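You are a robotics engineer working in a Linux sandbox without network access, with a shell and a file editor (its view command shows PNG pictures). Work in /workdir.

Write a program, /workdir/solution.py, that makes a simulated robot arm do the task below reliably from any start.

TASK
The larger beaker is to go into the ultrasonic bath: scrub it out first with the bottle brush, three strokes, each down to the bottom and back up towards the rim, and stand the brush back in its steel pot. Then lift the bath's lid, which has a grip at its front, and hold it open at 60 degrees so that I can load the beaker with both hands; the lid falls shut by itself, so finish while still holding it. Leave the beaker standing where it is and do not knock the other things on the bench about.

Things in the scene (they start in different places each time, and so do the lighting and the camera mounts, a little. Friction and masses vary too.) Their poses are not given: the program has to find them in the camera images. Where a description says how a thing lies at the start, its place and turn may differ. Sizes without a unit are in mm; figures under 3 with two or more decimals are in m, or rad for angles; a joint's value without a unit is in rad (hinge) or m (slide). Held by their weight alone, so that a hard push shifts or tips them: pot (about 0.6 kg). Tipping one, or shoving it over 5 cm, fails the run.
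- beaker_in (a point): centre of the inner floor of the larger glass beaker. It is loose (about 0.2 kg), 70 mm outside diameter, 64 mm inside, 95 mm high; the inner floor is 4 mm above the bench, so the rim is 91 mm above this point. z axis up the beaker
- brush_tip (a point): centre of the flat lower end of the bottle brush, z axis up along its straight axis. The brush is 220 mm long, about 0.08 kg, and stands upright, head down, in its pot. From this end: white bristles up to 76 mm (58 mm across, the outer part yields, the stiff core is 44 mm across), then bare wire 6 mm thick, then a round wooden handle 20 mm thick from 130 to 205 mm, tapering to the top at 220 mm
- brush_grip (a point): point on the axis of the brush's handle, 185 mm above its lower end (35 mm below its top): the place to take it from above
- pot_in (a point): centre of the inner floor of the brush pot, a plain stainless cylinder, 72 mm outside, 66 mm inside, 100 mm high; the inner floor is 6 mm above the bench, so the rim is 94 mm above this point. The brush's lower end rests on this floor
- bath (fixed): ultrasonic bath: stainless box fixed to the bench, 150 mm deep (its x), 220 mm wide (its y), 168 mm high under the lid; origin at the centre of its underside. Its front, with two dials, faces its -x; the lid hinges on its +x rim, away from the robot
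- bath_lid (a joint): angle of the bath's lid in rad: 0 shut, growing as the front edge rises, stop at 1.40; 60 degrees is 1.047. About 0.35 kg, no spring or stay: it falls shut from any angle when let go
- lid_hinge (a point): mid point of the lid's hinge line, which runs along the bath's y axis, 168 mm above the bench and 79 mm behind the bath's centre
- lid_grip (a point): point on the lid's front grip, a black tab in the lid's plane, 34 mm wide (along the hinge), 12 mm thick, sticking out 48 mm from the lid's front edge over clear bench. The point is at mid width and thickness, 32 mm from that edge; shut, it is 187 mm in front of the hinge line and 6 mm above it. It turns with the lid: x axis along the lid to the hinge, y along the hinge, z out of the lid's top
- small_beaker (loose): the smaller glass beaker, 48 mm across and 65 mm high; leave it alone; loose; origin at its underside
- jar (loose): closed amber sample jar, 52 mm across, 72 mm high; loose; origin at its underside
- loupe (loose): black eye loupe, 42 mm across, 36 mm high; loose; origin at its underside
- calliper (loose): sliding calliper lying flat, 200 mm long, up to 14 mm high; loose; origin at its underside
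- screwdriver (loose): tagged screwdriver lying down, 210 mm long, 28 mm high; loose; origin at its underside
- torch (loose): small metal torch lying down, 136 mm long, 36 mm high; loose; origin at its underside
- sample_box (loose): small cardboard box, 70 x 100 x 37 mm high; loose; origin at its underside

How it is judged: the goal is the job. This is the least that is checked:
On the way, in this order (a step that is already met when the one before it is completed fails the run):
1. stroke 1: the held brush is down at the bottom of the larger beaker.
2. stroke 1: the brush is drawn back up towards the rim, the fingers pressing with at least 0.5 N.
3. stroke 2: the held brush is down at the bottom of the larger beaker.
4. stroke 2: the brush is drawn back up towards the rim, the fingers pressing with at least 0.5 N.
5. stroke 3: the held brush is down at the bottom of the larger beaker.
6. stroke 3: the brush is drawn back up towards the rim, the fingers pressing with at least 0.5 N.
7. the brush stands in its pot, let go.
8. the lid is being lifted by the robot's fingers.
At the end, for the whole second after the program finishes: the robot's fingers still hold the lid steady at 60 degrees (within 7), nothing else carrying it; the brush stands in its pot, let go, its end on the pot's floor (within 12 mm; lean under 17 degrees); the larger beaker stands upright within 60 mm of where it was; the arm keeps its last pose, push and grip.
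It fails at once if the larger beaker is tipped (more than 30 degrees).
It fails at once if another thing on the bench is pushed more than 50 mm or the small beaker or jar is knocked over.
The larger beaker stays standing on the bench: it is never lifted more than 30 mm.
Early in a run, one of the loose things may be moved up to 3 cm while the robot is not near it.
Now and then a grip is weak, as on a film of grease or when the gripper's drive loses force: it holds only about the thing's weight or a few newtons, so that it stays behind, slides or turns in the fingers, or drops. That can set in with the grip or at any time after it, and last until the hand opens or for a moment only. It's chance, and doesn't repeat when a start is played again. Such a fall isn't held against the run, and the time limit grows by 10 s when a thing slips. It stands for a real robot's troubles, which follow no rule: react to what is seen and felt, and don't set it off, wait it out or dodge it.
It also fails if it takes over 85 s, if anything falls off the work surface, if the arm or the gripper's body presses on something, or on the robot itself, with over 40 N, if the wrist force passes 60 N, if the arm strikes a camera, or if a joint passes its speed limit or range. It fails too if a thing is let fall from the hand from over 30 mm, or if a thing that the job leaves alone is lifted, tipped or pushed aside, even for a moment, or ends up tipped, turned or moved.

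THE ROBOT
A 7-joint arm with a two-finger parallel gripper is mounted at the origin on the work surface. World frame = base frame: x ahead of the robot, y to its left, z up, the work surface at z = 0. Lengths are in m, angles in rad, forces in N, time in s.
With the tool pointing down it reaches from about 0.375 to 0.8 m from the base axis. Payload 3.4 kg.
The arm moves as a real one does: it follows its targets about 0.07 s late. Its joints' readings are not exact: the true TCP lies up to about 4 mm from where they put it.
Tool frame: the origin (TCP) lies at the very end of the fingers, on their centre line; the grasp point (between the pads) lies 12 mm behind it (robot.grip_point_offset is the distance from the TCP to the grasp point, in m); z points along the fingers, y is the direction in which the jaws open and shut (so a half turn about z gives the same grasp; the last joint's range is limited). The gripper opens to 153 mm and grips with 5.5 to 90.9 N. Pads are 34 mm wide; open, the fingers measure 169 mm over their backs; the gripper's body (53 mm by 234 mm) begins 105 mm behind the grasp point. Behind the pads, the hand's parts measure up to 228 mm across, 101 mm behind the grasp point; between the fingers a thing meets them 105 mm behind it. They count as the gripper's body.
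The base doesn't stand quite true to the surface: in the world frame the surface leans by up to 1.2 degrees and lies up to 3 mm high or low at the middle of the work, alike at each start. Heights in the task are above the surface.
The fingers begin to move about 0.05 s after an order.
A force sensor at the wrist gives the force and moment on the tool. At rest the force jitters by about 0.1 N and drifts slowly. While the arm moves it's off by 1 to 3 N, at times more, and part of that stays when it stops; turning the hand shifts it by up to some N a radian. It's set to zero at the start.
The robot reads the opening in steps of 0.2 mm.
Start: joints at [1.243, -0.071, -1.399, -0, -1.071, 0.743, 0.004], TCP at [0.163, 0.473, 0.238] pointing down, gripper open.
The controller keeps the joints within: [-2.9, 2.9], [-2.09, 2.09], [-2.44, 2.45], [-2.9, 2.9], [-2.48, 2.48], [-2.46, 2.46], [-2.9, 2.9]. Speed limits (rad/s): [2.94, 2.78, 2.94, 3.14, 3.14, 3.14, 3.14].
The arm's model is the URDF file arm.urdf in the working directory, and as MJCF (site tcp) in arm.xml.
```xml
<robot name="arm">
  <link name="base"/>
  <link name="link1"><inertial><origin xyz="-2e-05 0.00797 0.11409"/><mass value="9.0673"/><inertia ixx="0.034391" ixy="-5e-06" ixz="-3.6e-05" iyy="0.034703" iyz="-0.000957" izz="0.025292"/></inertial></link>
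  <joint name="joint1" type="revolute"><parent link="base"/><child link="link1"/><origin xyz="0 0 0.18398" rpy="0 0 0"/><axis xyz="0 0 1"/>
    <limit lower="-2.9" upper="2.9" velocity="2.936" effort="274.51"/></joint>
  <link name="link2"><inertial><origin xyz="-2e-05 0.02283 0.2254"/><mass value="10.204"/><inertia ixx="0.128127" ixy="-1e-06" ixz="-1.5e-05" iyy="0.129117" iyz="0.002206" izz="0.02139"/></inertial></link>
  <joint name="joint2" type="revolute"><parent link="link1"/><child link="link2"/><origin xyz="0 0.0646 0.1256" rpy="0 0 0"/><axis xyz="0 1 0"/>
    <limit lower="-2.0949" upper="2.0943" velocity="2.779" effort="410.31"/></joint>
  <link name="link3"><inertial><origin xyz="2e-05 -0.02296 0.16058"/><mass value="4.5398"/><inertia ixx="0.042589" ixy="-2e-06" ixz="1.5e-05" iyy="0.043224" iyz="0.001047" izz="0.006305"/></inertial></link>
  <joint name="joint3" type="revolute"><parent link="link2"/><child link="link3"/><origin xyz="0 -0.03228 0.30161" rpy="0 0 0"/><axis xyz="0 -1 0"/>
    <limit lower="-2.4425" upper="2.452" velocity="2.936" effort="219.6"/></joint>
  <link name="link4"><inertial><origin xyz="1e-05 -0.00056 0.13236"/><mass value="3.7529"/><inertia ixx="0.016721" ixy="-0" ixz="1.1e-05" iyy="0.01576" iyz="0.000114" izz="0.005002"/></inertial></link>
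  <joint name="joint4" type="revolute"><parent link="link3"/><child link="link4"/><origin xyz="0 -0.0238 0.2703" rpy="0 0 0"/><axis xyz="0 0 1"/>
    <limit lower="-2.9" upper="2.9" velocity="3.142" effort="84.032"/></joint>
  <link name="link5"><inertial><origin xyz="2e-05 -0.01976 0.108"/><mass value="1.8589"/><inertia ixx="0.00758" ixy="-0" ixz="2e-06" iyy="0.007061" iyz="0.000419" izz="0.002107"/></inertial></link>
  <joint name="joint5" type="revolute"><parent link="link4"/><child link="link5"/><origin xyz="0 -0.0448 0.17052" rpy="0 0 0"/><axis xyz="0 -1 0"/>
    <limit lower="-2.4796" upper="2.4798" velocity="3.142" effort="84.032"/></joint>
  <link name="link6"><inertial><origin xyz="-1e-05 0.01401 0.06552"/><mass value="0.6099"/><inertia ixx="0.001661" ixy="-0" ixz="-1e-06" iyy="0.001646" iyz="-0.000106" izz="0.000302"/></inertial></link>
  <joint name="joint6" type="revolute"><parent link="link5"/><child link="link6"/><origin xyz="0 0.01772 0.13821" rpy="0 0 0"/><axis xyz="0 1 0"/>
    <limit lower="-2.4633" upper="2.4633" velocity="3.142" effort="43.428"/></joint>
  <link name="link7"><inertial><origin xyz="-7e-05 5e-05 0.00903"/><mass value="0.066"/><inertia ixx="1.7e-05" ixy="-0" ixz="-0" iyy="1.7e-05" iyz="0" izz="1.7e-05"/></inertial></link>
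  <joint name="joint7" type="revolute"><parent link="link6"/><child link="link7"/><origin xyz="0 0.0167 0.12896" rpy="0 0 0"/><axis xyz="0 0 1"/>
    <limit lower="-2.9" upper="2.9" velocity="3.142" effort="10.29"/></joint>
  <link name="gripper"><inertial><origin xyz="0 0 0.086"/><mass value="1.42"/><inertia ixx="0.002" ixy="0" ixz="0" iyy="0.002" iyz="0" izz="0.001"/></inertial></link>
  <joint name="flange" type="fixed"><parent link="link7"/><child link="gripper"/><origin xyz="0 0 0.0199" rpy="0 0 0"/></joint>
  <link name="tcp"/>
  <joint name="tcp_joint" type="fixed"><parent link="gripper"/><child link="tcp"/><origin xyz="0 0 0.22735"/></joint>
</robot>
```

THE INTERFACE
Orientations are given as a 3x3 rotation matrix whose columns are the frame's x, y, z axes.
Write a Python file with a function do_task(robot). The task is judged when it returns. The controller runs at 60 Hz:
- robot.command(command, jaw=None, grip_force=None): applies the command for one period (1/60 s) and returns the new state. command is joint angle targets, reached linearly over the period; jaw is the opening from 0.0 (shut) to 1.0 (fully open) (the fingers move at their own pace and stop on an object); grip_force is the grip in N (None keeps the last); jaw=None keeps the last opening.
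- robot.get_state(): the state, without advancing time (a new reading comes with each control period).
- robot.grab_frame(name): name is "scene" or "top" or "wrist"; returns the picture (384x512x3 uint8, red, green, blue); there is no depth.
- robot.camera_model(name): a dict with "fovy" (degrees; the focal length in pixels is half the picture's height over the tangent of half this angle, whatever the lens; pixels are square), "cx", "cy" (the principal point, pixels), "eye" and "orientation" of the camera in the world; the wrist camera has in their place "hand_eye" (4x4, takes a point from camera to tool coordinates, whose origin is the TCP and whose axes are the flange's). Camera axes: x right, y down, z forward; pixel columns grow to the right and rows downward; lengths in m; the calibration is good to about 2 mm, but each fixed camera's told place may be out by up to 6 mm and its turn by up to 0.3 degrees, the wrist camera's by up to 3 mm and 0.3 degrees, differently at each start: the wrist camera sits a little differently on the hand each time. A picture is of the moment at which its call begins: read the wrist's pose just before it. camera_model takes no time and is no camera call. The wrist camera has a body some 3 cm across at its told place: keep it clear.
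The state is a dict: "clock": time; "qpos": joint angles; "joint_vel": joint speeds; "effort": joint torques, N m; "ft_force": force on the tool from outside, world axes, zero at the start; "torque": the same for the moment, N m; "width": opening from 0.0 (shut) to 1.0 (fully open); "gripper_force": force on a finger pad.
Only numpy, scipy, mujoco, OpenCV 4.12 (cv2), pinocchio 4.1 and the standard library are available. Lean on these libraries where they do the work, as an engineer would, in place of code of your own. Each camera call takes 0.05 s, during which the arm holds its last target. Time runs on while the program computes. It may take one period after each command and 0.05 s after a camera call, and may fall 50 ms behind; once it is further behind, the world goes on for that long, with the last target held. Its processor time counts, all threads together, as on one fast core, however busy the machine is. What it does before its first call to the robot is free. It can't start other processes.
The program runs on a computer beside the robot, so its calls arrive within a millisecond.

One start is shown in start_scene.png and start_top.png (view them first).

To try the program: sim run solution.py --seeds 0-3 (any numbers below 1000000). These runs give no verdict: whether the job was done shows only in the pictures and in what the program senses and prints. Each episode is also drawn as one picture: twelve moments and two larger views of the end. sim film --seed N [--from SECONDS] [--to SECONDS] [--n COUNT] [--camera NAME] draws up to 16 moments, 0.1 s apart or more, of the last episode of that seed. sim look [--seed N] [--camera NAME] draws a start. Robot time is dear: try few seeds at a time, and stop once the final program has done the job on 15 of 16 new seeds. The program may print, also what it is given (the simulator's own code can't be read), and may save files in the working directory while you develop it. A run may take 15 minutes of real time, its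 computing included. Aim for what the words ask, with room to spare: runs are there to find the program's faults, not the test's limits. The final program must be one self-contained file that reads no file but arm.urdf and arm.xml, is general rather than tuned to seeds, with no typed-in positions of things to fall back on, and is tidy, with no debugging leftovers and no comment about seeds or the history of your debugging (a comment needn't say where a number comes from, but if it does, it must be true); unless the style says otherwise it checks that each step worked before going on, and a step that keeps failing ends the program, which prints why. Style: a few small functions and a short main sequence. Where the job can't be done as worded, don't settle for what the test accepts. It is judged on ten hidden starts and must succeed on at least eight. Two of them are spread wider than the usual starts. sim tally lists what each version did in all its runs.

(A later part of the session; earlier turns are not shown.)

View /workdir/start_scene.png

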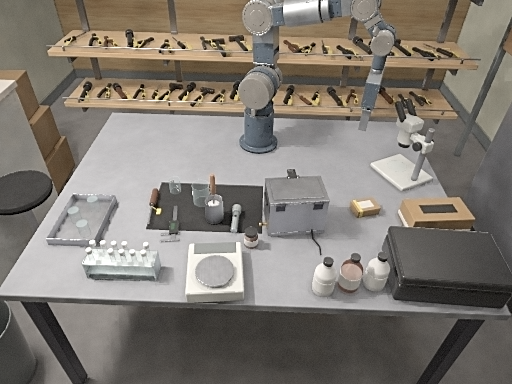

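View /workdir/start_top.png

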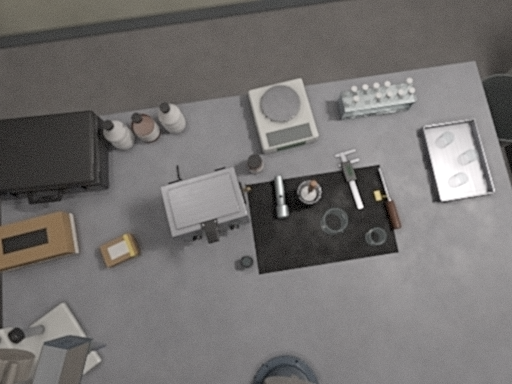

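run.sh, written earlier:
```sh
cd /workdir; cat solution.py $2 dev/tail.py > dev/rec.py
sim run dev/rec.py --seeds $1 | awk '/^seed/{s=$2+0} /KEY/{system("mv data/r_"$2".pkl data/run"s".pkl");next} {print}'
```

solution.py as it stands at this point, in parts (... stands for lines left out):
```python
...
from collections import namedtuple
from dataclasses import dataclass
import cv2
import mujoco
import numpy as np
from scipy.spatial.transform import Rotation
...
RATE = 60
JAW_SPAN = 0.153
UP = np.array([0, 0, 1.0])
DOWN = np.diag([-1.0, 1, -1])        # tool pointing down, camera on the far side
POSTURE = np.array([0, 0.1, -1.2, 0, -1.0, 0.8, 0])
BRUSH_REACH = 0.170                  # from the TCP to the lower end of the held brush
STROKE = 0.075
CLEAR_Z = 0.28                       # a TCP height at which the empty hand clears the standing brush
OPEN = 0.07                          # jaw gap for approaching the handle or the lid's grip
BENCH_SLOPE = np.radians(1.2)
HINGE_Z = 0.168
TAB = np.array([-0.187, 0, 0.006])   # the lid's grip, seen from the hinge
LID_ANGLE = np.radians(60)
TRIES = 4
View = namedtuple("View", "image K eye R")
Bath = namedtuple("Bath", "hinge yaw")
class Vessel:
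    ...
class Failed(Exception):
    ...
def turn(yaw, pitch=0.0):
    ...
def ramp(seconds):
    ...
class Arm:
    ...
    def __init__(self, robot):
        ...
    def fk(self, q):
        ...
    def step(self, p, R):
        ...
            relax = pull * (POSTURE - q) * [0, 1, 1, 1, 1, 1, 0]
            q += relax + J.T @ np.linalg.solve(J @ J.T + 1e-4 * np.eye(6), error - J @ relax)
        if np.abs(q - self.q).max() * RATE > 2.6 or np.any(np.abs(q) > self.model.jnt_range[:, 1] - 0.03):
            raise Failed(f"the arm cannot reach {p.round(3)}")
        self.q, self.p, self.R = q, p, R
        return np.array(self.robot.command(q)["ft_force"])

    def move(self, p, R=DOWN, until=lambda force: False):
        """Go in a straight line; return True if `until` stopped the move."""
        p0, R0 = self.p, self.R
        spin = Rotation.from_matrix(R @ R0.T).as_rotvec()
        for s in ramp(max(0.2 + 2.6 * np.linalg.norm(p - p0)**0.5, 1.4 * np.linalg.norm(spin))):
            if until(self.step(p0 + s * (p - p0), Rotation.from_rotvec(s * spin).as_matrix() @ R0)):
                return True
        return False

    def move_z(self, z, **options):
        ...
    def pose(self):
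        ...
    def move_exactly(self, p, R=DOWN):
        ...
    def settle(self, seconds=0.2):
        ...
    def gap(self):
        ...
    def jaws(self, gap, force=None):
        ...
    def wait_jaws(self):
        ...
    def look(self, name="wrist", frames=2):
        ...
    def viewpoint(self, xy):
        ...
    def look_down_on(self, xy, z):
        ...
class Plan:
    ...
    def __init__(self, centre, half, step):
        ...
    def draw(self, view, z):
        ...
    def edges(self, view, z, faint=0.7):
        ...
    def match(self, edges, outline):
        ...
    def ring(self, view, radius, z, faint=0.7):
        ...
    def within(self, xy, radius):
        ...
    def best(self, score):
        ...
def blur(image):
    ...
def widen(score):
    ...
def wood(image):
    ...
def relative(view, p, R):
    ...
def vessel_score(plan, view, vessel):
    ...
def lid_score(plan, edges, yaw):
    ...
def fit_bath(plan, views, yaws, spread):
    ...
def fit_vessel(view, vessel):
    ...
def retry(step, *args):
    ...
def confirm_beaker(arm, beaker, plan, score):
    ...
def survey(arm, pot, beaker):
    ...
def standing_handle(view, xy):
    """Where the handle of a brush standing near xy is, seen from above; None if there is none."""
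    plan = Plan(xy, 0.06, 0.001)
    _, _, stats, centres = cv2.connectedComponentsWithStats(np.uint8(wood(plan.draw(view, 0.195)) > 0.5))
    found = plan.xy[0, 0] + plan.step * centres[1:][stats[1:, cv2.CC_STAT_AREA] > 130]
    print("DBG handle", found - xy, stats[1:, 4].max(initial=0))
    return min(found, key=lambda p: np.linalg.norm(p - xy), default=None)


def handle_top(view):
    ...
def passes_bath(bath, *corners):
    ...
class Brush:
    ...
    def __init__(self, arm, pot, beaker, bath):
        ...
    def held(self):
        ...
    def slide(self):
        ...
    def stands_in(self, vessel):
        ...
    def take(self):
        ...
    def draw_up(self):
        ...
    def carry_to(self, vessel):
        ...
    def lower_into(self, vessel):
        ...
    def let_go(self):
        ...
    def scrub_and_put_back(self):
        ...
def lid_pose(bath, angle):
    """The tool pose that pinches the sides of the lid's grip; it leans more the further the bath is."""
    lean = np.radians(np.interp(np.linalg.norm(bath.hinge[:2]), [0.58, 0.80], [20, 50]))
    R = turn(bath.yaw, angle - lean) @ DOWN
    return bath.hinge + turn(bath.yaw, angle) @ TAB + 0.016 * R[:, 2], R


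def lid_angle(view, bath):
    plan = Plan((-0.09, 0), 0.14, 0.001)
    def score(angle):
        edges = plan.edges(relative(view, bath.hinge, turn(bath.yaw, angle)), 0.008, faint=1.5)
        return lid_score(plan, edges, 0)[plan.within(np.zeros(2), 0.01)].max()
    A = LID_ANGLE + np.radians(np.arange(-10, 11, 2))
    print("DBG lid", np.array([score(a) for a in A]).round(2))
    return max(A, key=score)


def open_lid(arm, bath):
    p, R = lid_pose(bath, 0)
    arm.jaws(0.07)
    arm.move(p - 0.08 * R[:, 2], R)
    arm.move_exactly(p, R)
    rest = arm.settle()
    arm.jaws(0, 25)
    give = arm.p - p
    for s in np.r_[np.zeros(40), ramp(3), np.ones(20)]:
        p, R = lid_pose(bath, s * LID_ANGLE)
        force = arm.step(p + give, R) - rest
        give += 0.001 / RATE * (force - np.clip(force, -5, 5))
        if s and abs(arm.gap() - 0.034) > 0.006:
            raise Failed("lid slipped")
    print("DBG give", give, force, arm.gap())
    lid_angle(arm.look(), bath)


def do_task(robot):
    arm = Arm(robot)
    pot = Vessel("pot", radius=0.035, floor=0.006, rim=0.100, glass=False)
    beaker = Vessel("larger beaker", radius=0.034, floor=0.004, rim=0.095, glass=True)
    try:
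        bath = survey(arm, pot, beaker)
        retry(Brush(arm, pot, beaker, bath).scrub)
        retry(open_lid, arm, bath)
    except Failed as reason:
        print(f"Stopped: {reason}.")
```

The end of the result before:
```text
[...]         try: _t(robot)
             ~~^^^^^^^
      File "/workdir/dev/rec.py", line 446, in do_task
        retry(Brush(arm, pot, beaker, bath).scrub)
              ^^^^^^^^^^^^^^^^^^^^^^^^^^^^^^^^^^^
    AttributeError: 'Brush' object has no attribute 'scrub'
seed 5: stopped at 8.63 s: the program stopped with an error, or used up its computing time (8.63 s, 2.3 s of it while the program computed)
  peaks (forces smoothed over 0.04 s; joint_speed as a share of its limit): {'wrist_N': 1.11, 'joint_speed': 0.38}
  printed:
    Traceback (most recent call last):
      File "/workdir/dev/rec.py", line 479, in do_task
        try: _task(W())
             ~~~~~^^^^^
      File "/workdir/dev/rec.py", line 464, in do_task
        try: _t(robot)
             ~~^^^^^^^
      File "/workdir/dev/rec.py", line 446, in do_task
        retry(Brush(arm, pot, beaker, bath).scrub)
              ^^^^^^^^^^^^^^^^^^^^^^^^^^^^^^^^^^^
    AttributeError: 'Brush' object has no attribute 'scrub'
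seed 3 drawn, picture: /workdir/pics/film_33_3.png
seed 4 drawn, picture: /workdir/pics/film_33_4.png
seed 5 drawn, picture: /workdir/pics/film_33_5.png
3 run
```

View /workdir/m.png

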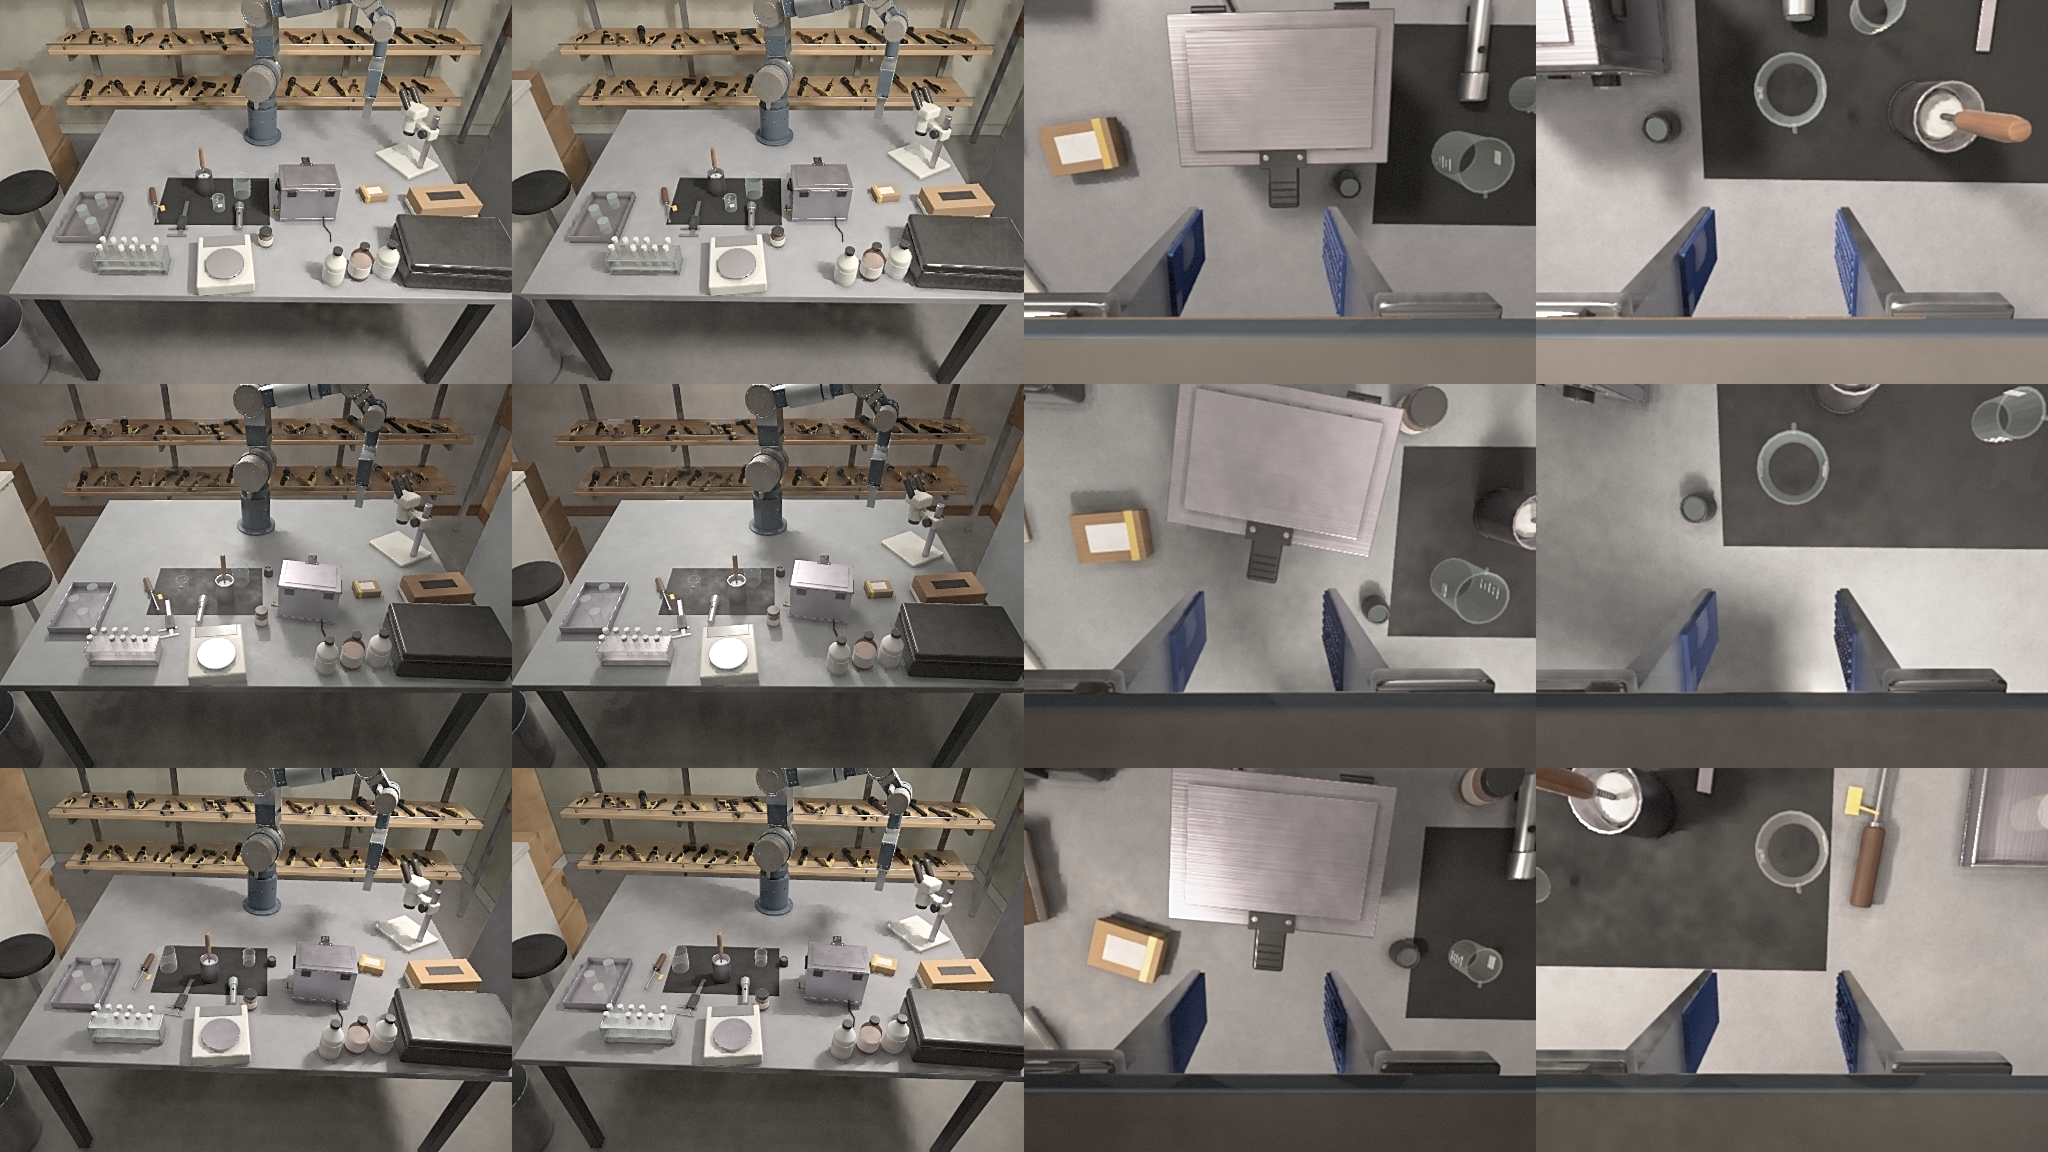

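```bash
cd /workdir; python - <<'E'
s=open('solution.py').read()
s=s.replace("bath).scrub)","bath).scrub_and_put_back)")
s=s.replace('''    found = plan.xy[0, 0] + plan.step * centres[1:][stats[1:, cv2.CC_STAT_AREA] > 130]
''','''    area = stats[:, cv2.CC_STAT_AREA]
    found = plan.xy[0, 0] + plan.step * centres[(area > 130) & (area < 750)]
    found = found[np.linalg.norm(found - xy, axis=1) < 0.04]
''').replace("plan = Plan(xy, 0.06, 0.001)","plan = Plan(xy, 0.09, 0.001)")
a,b=s.index('def lid_angle'),s.index('def do_task')
s=s[:a]+'''def lid_angle(view, bath):
    """The angle, near the wanted one, at which the lid's outline fits the view best."""
    plan = Plan((-0.09, 0), 0.14, 0.001)

    def score(angle):
        edges = plan.edges(relative(view, bath.hinge, turn(bath.yaw, angle)), 0.008, faint=1.5)
        return lid_score(plan, edges, 0)[plan.within(np.zeros(2), 0.01)].max()

    return max(LID_ANGLE + np.radians(np.arange(-10, 11, 2)), key=score)


def lid_held(arm):
    return abs(arm.gap() - 0.034) < 0.006


def swing_lid(arm, bath, angles, rest):
    """Follow the grip's arc, yielding to whatever force the hinge puts up."""
    give = arm.p - lid_pose(bath, angles[0])[0]
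    for angle in angles:
        p, R = lid_pose(bath, angle)
        force = arm.step(p + give, R) - rest
        give += 0.001 / RATE * (force - np.clip(force, -5, 5))
        if angle > 0 and not lid_held(arm):
            raise Failed("the lid's grip is not between the fingers")


def hold_lid_open(arm, bath):
    p, R = lid_pose(bath, 0)
    arm.jaws(OPEN)
    arm.wait_jaws()
    arm.move(p - 0.08 * R[:, 2], R)
    arm.move_exactly(p, R)
    rest = arm.settle()
    arm.jaws(0, 25)
    swing_lid(arm, bath, LID_ANGLE * np.r_[np.zeros(40), ramp(3), np.ones(30)], rest)
    angle = lid_angle(arm.look(), bath)
    arm.settle(0.1)
    if abs(angle - LID_ANGLE) > np.radians(5) or not lid_held(arm):
        swing_lid(arm, bath, LID_ANGLE * (1 - ramp(3)), rest)
        raise Failed("the lid slid in the fingers")
    print(f"Done: holding the lid at about {np.degrees(angle):.0f} degrees.")


'''+s[b:]
open('solution.py','w').write(s)
E
bash dev/run.sh 9 | grep -v drawn | tee /tmp/o; grep -q Done /tmp/o && bash dev/run.sh 3-5 dev/drop.py | grep -v DBG
python - <<'E'
import pickle,cv2,numpy as np
R=[]
for s in (3,4,5):
    F=pickle.load(open(f'/workdir/data/run{s}.pkl','rb'))[1]; R.append(np.hstack([F[i][2][...,::-1] for i in(-7,-3,-1)]))
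cv2.imwrite('/workdir/m.png',np.vstack(R))
E
```

View /workdir/m.png

```text
seed 9: stopped at 40.63 s: the program stopped with an error, or used up its computing time (40.63 s, 2.36 s of it while the program computed)
  peaks (forces smoothed over 0.04 s; joint_speed as a share of its limit): {'wrist_N': 9.01, 'joint_speed': 0.37}
  printed:
    Traceback (most recent call last):
      File "/workdir/dev/rec.py", line 480, in do_task
        try: _task(W())
             ~~~~~^^^^^
      File "/workdir/dev/rec.py", line 464, in do_task
        retry(open_lid, arm, bath)
              ^^^^^^^^
    NameError: name 'open_lid' is not defined
    DBG bath 0.6994369 [0.693 0.193] 6.000000000000001
    DBG bath 0.83323723 [0.6894 0.1916] 5.666666666666667
    DBG larger beaker 0.88265437 [ 0.3744 -0.2748] [-0.0056 -0.0028]
    DBG pot 0.92703617 [ 0.5905 -0.0002] [-0.0035 -0.0042]
    DBG handle [[-0.0012 -0.0004]] 241
    DBG handle [[-0.0014 -0.0003]] 239
    DBG handle [[-0.0013 -0.0004]] 235
    DBG handle [[-0.0012 -0.0004]] 237
    DBG handle [[-0.0014 -0.0004]] 235
    DBG hand 14.5 -0.048
    DBG hand 15.5 -0.048
    DBG hand 16.4 -0.048
    DBG larger beaker 0.8969952 [ 0.3751 -0.2748] [0.0007 0.    ]
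    DBG hand 18.7 -0.048
    DBG hand 20.0 -0.047
    DBG floor 0.0014998749480995832 0.012290708198595561
    DBG hand 23.9 -0.047
    DBG hand 24.0 -0.047
    DBG floor 0.0009562435995753293 0.005000196635668915
    DBG hand 26.9 -0.047
    DBG hand 27.1 -0.047
    DBG floor 0.0009895105654865177 0.005001244945438192
    DBG hand 30.0 -0.047
    DBG hand 30.9 -0.047
    DBG pot 0.9686139 [ 0.5912 -0.0037] [ 0.0007 -0.0035]
    DBG hand 33.0 -0.047
    DBG hand 34.3 -0.048
    DBG floor -0.00035029753202048264 0.012260791658126591
    DBG pot 0.9245997 [ 0.5919 -0.0016] [0.0007 0.0021]
    DBG handle [[-0.0009 -0.002 ]] 236
    DBG handle [[-0.0007 -0.0021]] 240
    DBG handle [[-0.0008 -0.0022]] 234
    DBG handle [[-0.0011 -0.002 ]] 241
    DBG handle [[-0.001  -0.0019]] 233
1 run
```

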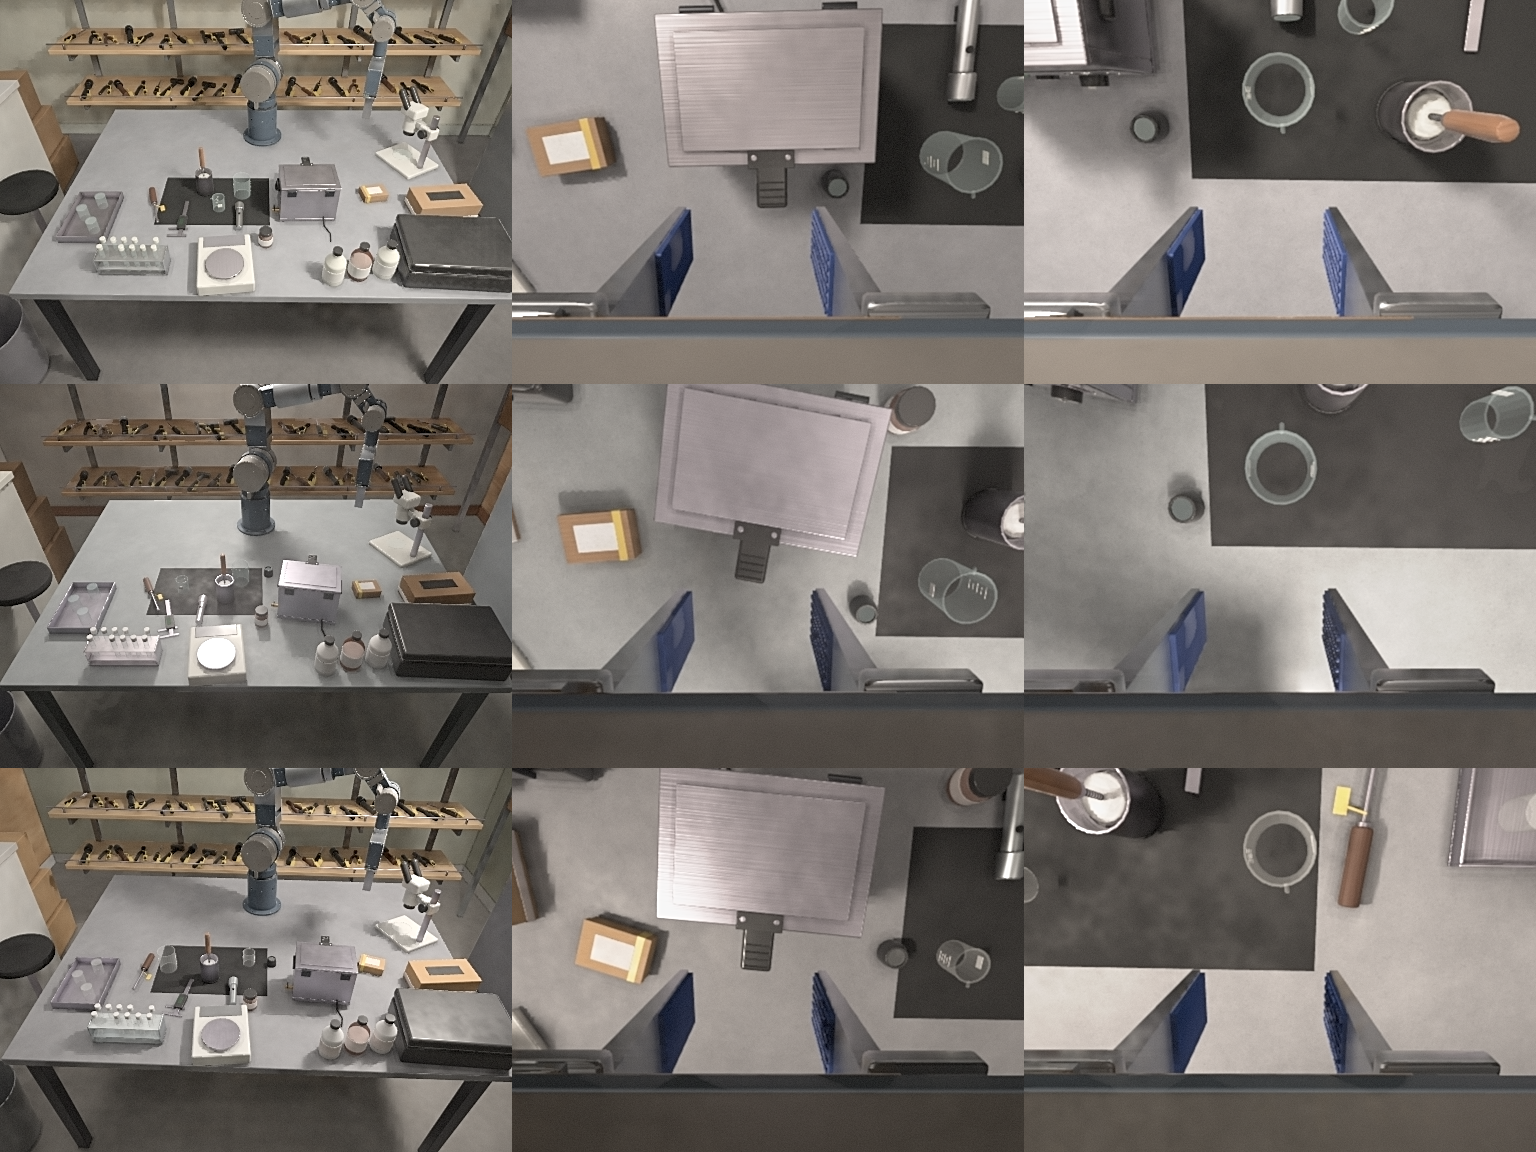

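```bash
cd /workdir; sed -i 's/retry(open_lid/retry(hold_lid_open/' solution.py
cat > dev/lint.py <<'E'
import sys,dis,builtins,types; sys.path.insert(0,'.'); import solution
def walk(c):
    for i in dis.get_instructions(c):
        if i.opname=='LOAD_GLOBAL' and not hasattr(solution,i.argval) and not hasattr(builtins,i.argval): print('UNDEFINED',i.argval)
    for k in c.co_consts:
        if isinstance(k,types.CodeType): walk(k)
walk(compile(open('solution.py').read(),'s','exec'))
E
cat > dev/reach.py <<'E'
import sys; sys.path.insert(0,'.')
from solution import *
from multiprocessing import Pool
np.set_printoptions(precision=2,suppress=True)
class Fake:
    def __init__(s): s.q=np.array([1.243,-.071,-1.399,0,-1.071,.743,.004]); s.v=np.zeros(7); s.m=np.zeros(7)
    def get_state(s): return dict(qpos=s.q,ft_force=np.zeros(3),width=.034/.153)
    def command(s,q,**k): s.v=np.maximum(s.v,abs(q-s.q)*60); s.m=np.maximum(s.m,abs(q)); s.q=q; return s.get_state()
def start():
    r=Fake(); a=Arm(r); a.move(a.p*[.9,.9,0]+.36*UP,a.R); a.move(np.array([.5,.2,.36])); return r,a
def lid(c):
    r,a=start()
    try:
        a.move(np.array([c[0]-.16,c[1],.36]));a.move(np.array([.32,-.27,.28])); b=Bath(np.r_[c[:2],.168],np.radians(c[2])); p,R=lid_pose(b,0); a.move(p-.08*R[:,2],R); a.move(p,R); swing_lid(a,b,LID_ANGLE*ramp(3),0); a.move(p-.08*R[:,2],R); e=''
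    except Failed as x: e=x
    return f"{c} v{r.v.max():.2f} j{r.v.argmax()+1} {r.m} {e}"
def ves(c):
    r,a=start()
    try:
        for p in ([c[0]-.081,c[1]+.011,.28],[.5,-.2,.3],[c[0]-.081,c[1],.3],[*c,.3],[*c,.165],[*c,.3])+(([*c,.375],) if c[1]>-.1 else ()): a.move(np.array(p))
        e=''
    except Failed as x: e=x
    return f"{c} v{r.v.max():.2f} j{r.v.argmax()+1} {r.m} {e}"
with Pool(4) as P:
    print(*P.map(lid,[(x,y,w) for x in(.57,.62,.7,.75) for y in(.12,.32) for w in(-25,0,25)]),*P.map(ves,[(.33,0),(.33,-.2),(.3,-.45),(.72,0),(.68,-.35),(.68,-.42)]),sep='\n')
E
python dev/lint.py; OMP_NUM_THREADS=1 python dev/reach.py
```

```bash
cd /workdir; bash dev/run.sh 3-5 dev/drop.py | grep -v DBG
python - <<'E'
import pickle,cv2,numpy as np
R=[]
for s in (3,4,5):
    F=pickle.load(open(f'/workdir/data/run{s}.pkl','rb'))[1]; R.append(np.hstack([F[i][2][...,::-1] for i in(-7,-3,-1)]))
cv2.imwrite('/workdir/m.png',np.vstack(R))
E
```

View /workdir/m.png

```text
(0.57, 0.12, -25) v2.23 j7 [1.24 0.72 1.91 0.45 1.35 1.52 1.28] 
(0.57, 0.12, 0) v1.91 j2 [1.24 0.86 2.12 0.2  1.38 1.68 0.7 ] 
(0.57, 0.12, 25) v1.90 j2 [1.24 0.84 2.11 0.21 1.35 1.67 0.7 ] 
(0.57, 0.32, -25) v2.58 j7 [1.24 0.76 1.84 0.08 1.38 1.   0.7 ] the arm cannot reach [ 0.34 -0.    0.26]
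(0.57, 0.32, 0) v2.56 j1 [1.24 0.87 1.92 0.06 1.4  1.   0.7 ] the arm cannot reach [0.34 0.04 0.25]
(0.57, 0.32, 25) v2.10 j3 [1.24 0.97 2.2  0.15 1.39 1.74 0.7 ] 
(0.62, 0.12, -25) v2.32 j7 [1.24 0.73 1.91 0.47 1.33 1.57 1.34] 
(0.62, 0.12, 0) v1.99 j3 [1.24 0.89 2.16 0.27 1.34 1.71 0.7 ] 
(0.62, 0.12, 25) v1.95 j3 [1.24 0.85 2.13 0.31 1.31 1.7  0.71] 
(0.62, 0.32, -25) v2.59 j7 [1.24 0.76 1.85 0.09 1.36 1.04 0.7 ] the arm cannot reach [ 0.36 -0.01  0.26]
(0.62, 0.32, 0) v2.60 j1 [1.24 0.88 1.95 0.07 1.38 1.04 0.7 ] the arm cannot reach [0.36 0.04 0.25]
(0.62, 0.32, 25) v2.25 j3 [1.24 0.99 2.24 0.19 1.36 1.76 0.7 ] 
(0.7, 0.12, -25) v2.45 j7 [1.24 0.77 1.95 0.66 1.29 1.65 1.45] 
(0.7, 0.12, 0) v2.26 j3 [1.24 0.92 2.24 0.39 1.3  1.75 0.7 ] 
(0.7, 0.12, 25) v2.19 j3 [1.24 0.82 2.18 0.51 1.25 1.74 0.88] 
(0.7, 0.32, -25) v2.55 j7 [1.24 0.75 1.87 0.09 1.32 1.17 0.7 ] the arm cannot reach [ 0.38 -0.02  0.26]
(0.7, 0.32, 0) v2.54 j1 [1.24 0.88 1.98 0.09 1.34 1.17 0.7 ] the arm cannot reach [0.39 0.03 0.25]
(0.7, 0.32, 25) v2.46 j3 [1.24 1.   2.32 0.27 1.32 1.77 0.7 ] 
(0.75, 0.12, -25) v2.54 j7 [1.24 0.85 2.   0.8  1.27 1.72 1.54] 
(0.75, 0.12, 0) v2.41 j3 [1.24 0.93 2.3  0.48 1.27 1.77 0.71] 
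(0.75, 0.12, 25) v2.33 j3 [1.24 0.86 2.22 0.65 1.23 1.76 1.03] 
(0.75, 0.32, -25) v2.57 j7 [1.24 0.74 1.87 0.11 1.3  1.28 0.7 ] the arm cannot reach [ 0.4  -0.02  0.26]
(0.75, 0.32, 0) v2.55 j1 [1.24 1.04 2.17 0.91 1.31 2.   1.43] 
(0.75, 0.32, 25) v2.57 j3 [1.24 1.02 2.35 0.3  1.28 1.97 0.7 ] 
(0.33, 0) v0.94 j2 [1.24 0.75 1.91 0.   1.49 1.   0.38] 
(0.33, -0.2) v1.12 j7 [1.24 0.58 1.8  0.   1.38 1.   0.67] 
(0.3, -0.45) v1.45 j1 [1.24 0.38 1.48 0.   1.28 1.   1.11] 
(0.72, 0) v0.91 j1 [1.24 0.72 1.4  0.   1.19 1.54 0.38] 
(0.68, -0.35) v0.91 j1 [1.24 0.83 1.4  0.   1.19 1.48 0.53] 
(0.68, -0.42) v1.15 j6 [1.24 1.09 1.4  0.   1.19 1.89 0.61]
```

```text
seed 3: ran (23.92 s, 2.34 s of it while the program computed)
  peaks (forces smoothed over 0.04 s; joint_speed as a share of its limit): {'wrist_N': 4.69, 'joint_speed': 0.32}
  printed:
seed 4: ran (23.82 s, 2.12 s of it while the program computed)
  peaks (forces smoothed over 0.04 s; joint_speed as a share of its limit): {'wrist_N': 5.41, 'joint_speed': 0.31}
  printed:
seed 5: ran (24.07 s, 2.15 s of it while the program computed)
  peaks (forces smoothed over 0.04 s; joint_speed as a share of its limit): {'wrist_N': 2.94, 'joint_speed': 0.38}
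  printed:
seed 3 drawn, picture: /workdir/pics/film_37_3.png
seed 4 drawn, picture: /workdir/pics/film_37_4.png
seed 5 drawn, picture: /workdir/pics/film_37_5.png
3 run
```

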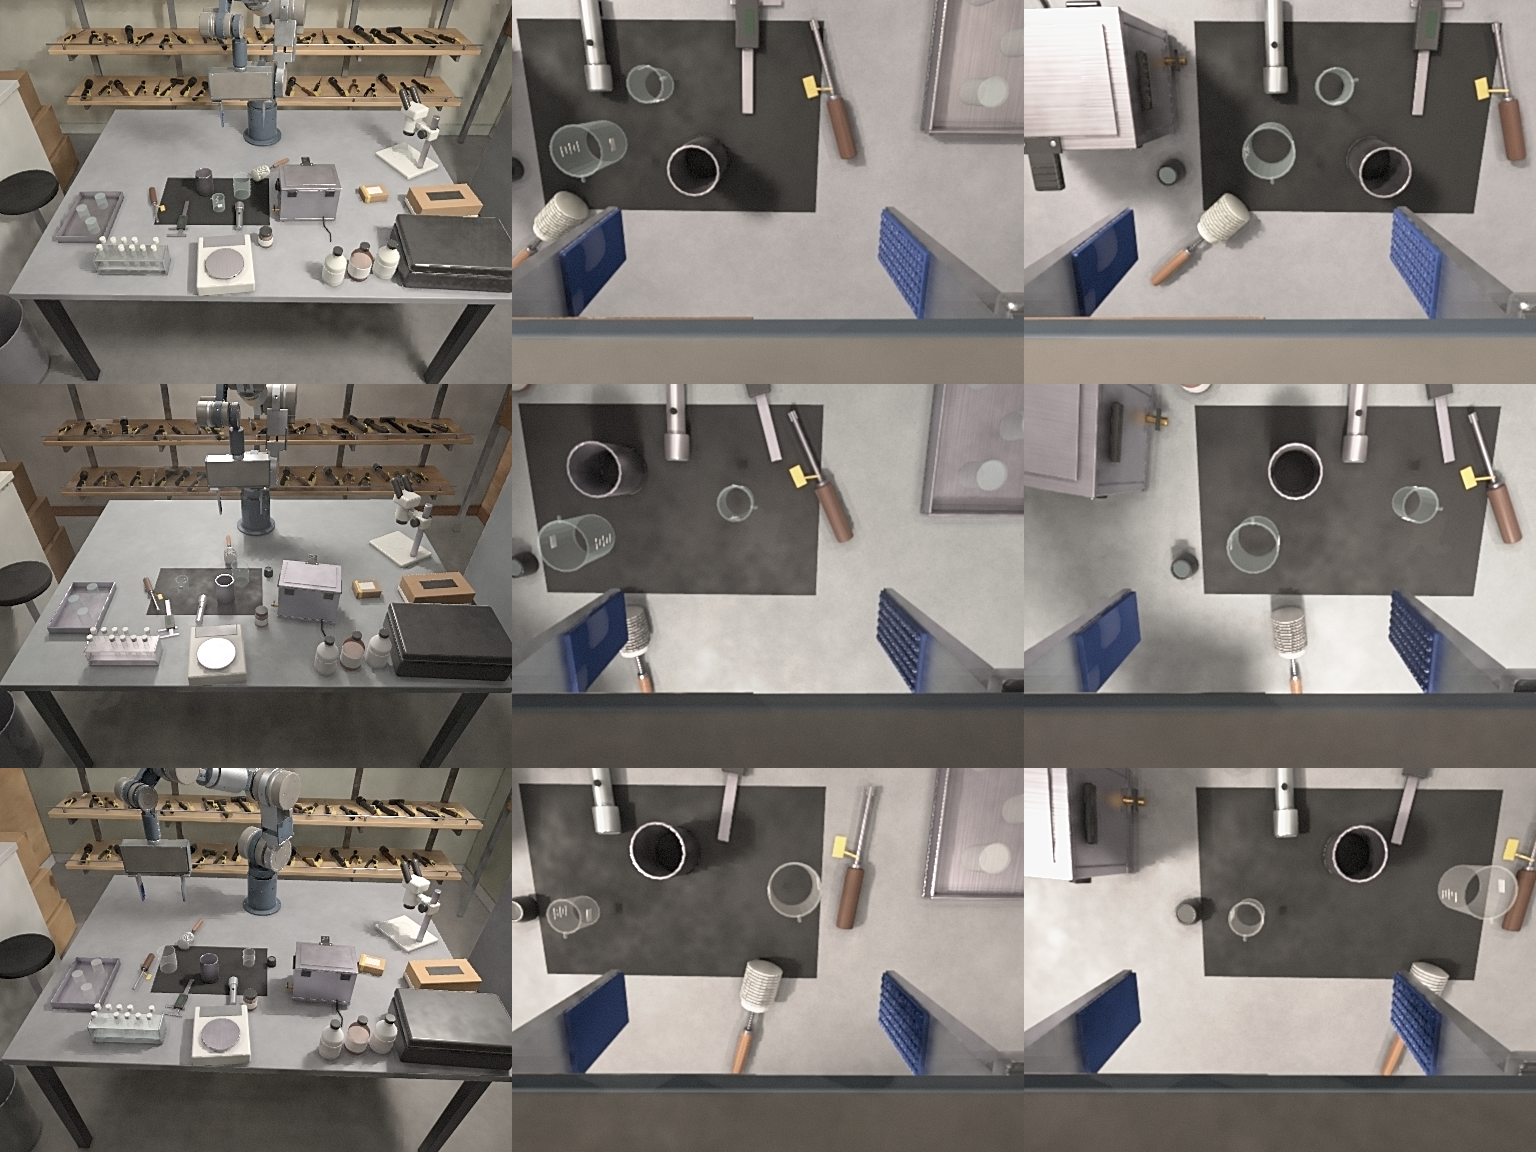

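```bash
cd /workdir; python - <<'E'
s=open('solution.py').read()
s=s.replace("def move(self, p, R=DOWN, until","def move(self, p, R=DOWN, pace=1.0, until")
s=s.replace("1.4 * np.linalg.norm(spin))):","1.4 * np.linalg.norm(spin)) / pace):")
s=s.replace("arm.move(p - 0.08 * R[:, 2], R)","arm.move(p - 0.08 * R[:, 2], R, pace=0.6)")
open('solution.py','w').write(s)
E
sed -i 's/p-.08\*R\[:,2\],R)/p-.08*R[:,2],R,pace=.6)/g' dev/reach.py; python dev/lint.py; OMP_NUM_THREADS=1 python dev/reach.py | sort -t v -k2 | tail -3
cat > dev/slip.py <<'E'

# fault injection: a drop into the beaker in stroke 2, and a dropped lid
_du = Brush.draw_up; _n = [0, 0]
def _draw(self):
    _n[0] += 1
    if _n[0] == 3:
        a = self.arm; a.move_z(self.rested[2] + .06); a.jaws(.022); a.settle(.4); a.jaws(0)
    _du(self)
Brush.draw_up = _draw
_lh = lid_held
def lid_held(arm):
    _n[1] += 1
    if _n[1] == 100: arm.jaws(.038)
    if _n[1] == 125: arm.jaws(0)
    return _lh(arm)
E
bash dev/run.sh 6-7 dev/slip.py | grep -v 'DBG hand '
```

```text
(0.62, 0.32, -25) v1.65 j7 [1.29 0.77 1.9  0.63 1.36 1.51 1.69] 
(0.7, 0.32, -25) v1.68 j7 [1.27 0.87 1.94 0.81 1.32 1.69 1.75] 
(0.75, 0.32, -25) v1.86 j3 [1.24 1.13 1.94 0.89 1.3  2.12 1.76] the arm cannot reach [0.67 0.36 0.32]
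seed 6: ran (66.42 s, 2.65 s of it while the program computed)
  peaks (forces smoothed over 0.04 s; joint_speed as a share of its limit): {'wrist_N': 10.79, 'joint_speed': 0.42}
  printed:
    DBG bath 0.736675 [0.666 0.184] -3.0000000000000004
    DBG bath 0.869334 [0.6641 0.1852] -3.6666666666666674
    DBG larger beaker 0.9269454 [ 0.5859 -0.208 ] [-0.0021  0.    ]
    DBG pot 0.9607224 [ 0.5018 -0.0648] [-0.0042 -0.0028]
    DBG handle [[0.0017 0.0011]] 288
    DBG handle [[0.0017 0.0011]] 288
    DBG handle [[0.0017 0.0011]] 288
    DBG handle [[0.0017 0.0012]] 286
    DBG handle [[0.0018 0.0011]] 286
    DBG larger beaker 0.91560984 [ 0.5859 -0.208 ] [0. 0.]
    DBG floor 0.001257439416990802 0.008475436703174624
    DBG floor 0.0009775320207503768 0.0050025957811326285
    Trying again: the brush is not between the fingers.
    DBG larger beaker 0.8898796 [ 0.5817 -0.2108] [-0.0042 -0.0028]
    DBG handle [[0.0007 0.0011]] 277
    DBG handle [[0.0008 0.0013]] 281
    DBG handle [[0.0008 0.0012]] 280
    DBG handle [[0.0008 0.0012]] 277
    DBG handle [[0.0009 0.0012]] 278
    DBG floor 5.117840054358336e-06 0.005012116753891322
    DBG floor 3.859166470443487e-06 0.00500141577851666
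    DBG pot 0.9615275 [ 0.5067 -0.0634] [0.0049 0.0014]
    DBG floor -0.0012317990650767274 0.008450139362320412
    DBG pot 0.9545329 [ 0.5046 -0.0634] [-0.0021  0.    ]
    DBG handle [[0.0012 0.0005]] 282
    DBG handle [[0.0012 0.0004]] 283
    DBG handle [[0.0012 0.0006]] 285
    DBG handle [[0.0012 0.0006]] 285
    DBG handle [[0.0012 0.0006]] 287
    Trying again: the lid's grip is not between the fingers.
    Done: holding the lid at about 60 degrees.
seed 7: ran (67.38 s, 2.7 s of it while the program computed)
  peaks (forces smoothed over 0.04 s; joint_speed as a share of its limit): {'wrist_N': 10.48, 'joint_speed': 0.43}
  printed:
    DBG bath 0.6409255 [0.666 0.244] -6.000000000000001
    DBG bath 0.7233849 [0.6704 0.2424] -7.0
    DBG larger beaker 0.9016335 [ 0.5515 -0.0727] [ 0.0035 -0.0007]
    DBG pot 0.96335876 [ 0.5067 -0.242 ] [0.0007 0.    ]
    DBG handle [[0.0004 0.0017]] 229
    DBG handle [[0.0004 0.0017]] 224
    DBG handle [[0.0004 0.0017]] 229
    DBG handle [[0.0005 0.0018]] 230
    DBG handle [[0.0005 0.0017]] 226
    DBG larger beaker 0.9076314 [ 0.5515 -0.072 ] [0.     0.0007]
    DBG floor -0.004725678961121943 0.00864906529636127
    DBG floor 0.002004321182163815 0.005000644848712063
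    Trying again: the brush is not between the fingers.
    DBG larger beaker 0.870682 [ 0.5522 -0.0727] [ 0.0007 -0.0007]
    DBG handle [[-0.0024 -0.0034]] 228
    DBG handle [[-0.0023 -0.0034]] 226
    DBG handle [[-0.0023 -0.0034]] 227
    DBG handle [[-0.0024 -0.0034]] 220
    DBG handle [[-0.0024 -0.0034]] 226
    DBG floor 4.654778622451006e-05 0.005013189498292851
    DBG floor -4.8535238015512405e-05 0.005001928300245001
    DBG pot 0.9769806 [ 0.5074 -0.2427] [ 0.0007 -0.0007]
    DBG floor 0.004770754788432308 0.008600280274481974
    DBG pot 0.96251523 [ 0.5074 -0.242 ] [0.     0.0007]
    DBG handle [[-0.0002  0.0008]] 230
    DBG handle [[-0.0003  0.0007]] 235
    DBG handle [[-0.0002  0.0007]] 227
    DBG handle [[-0.0001  0.0009]] 222
    DBG handle [[-0.0001  0.001 ]] 220
    Trying again: the lid's grip is not between the fingers.
    Done: holding the lid at about 58 degrees.
seed 6 drawn, picture: /workdir/pics/film_39_6.png
seed 7 drawn, picture: /workdir/pics/film_39_7.png
2 run
```

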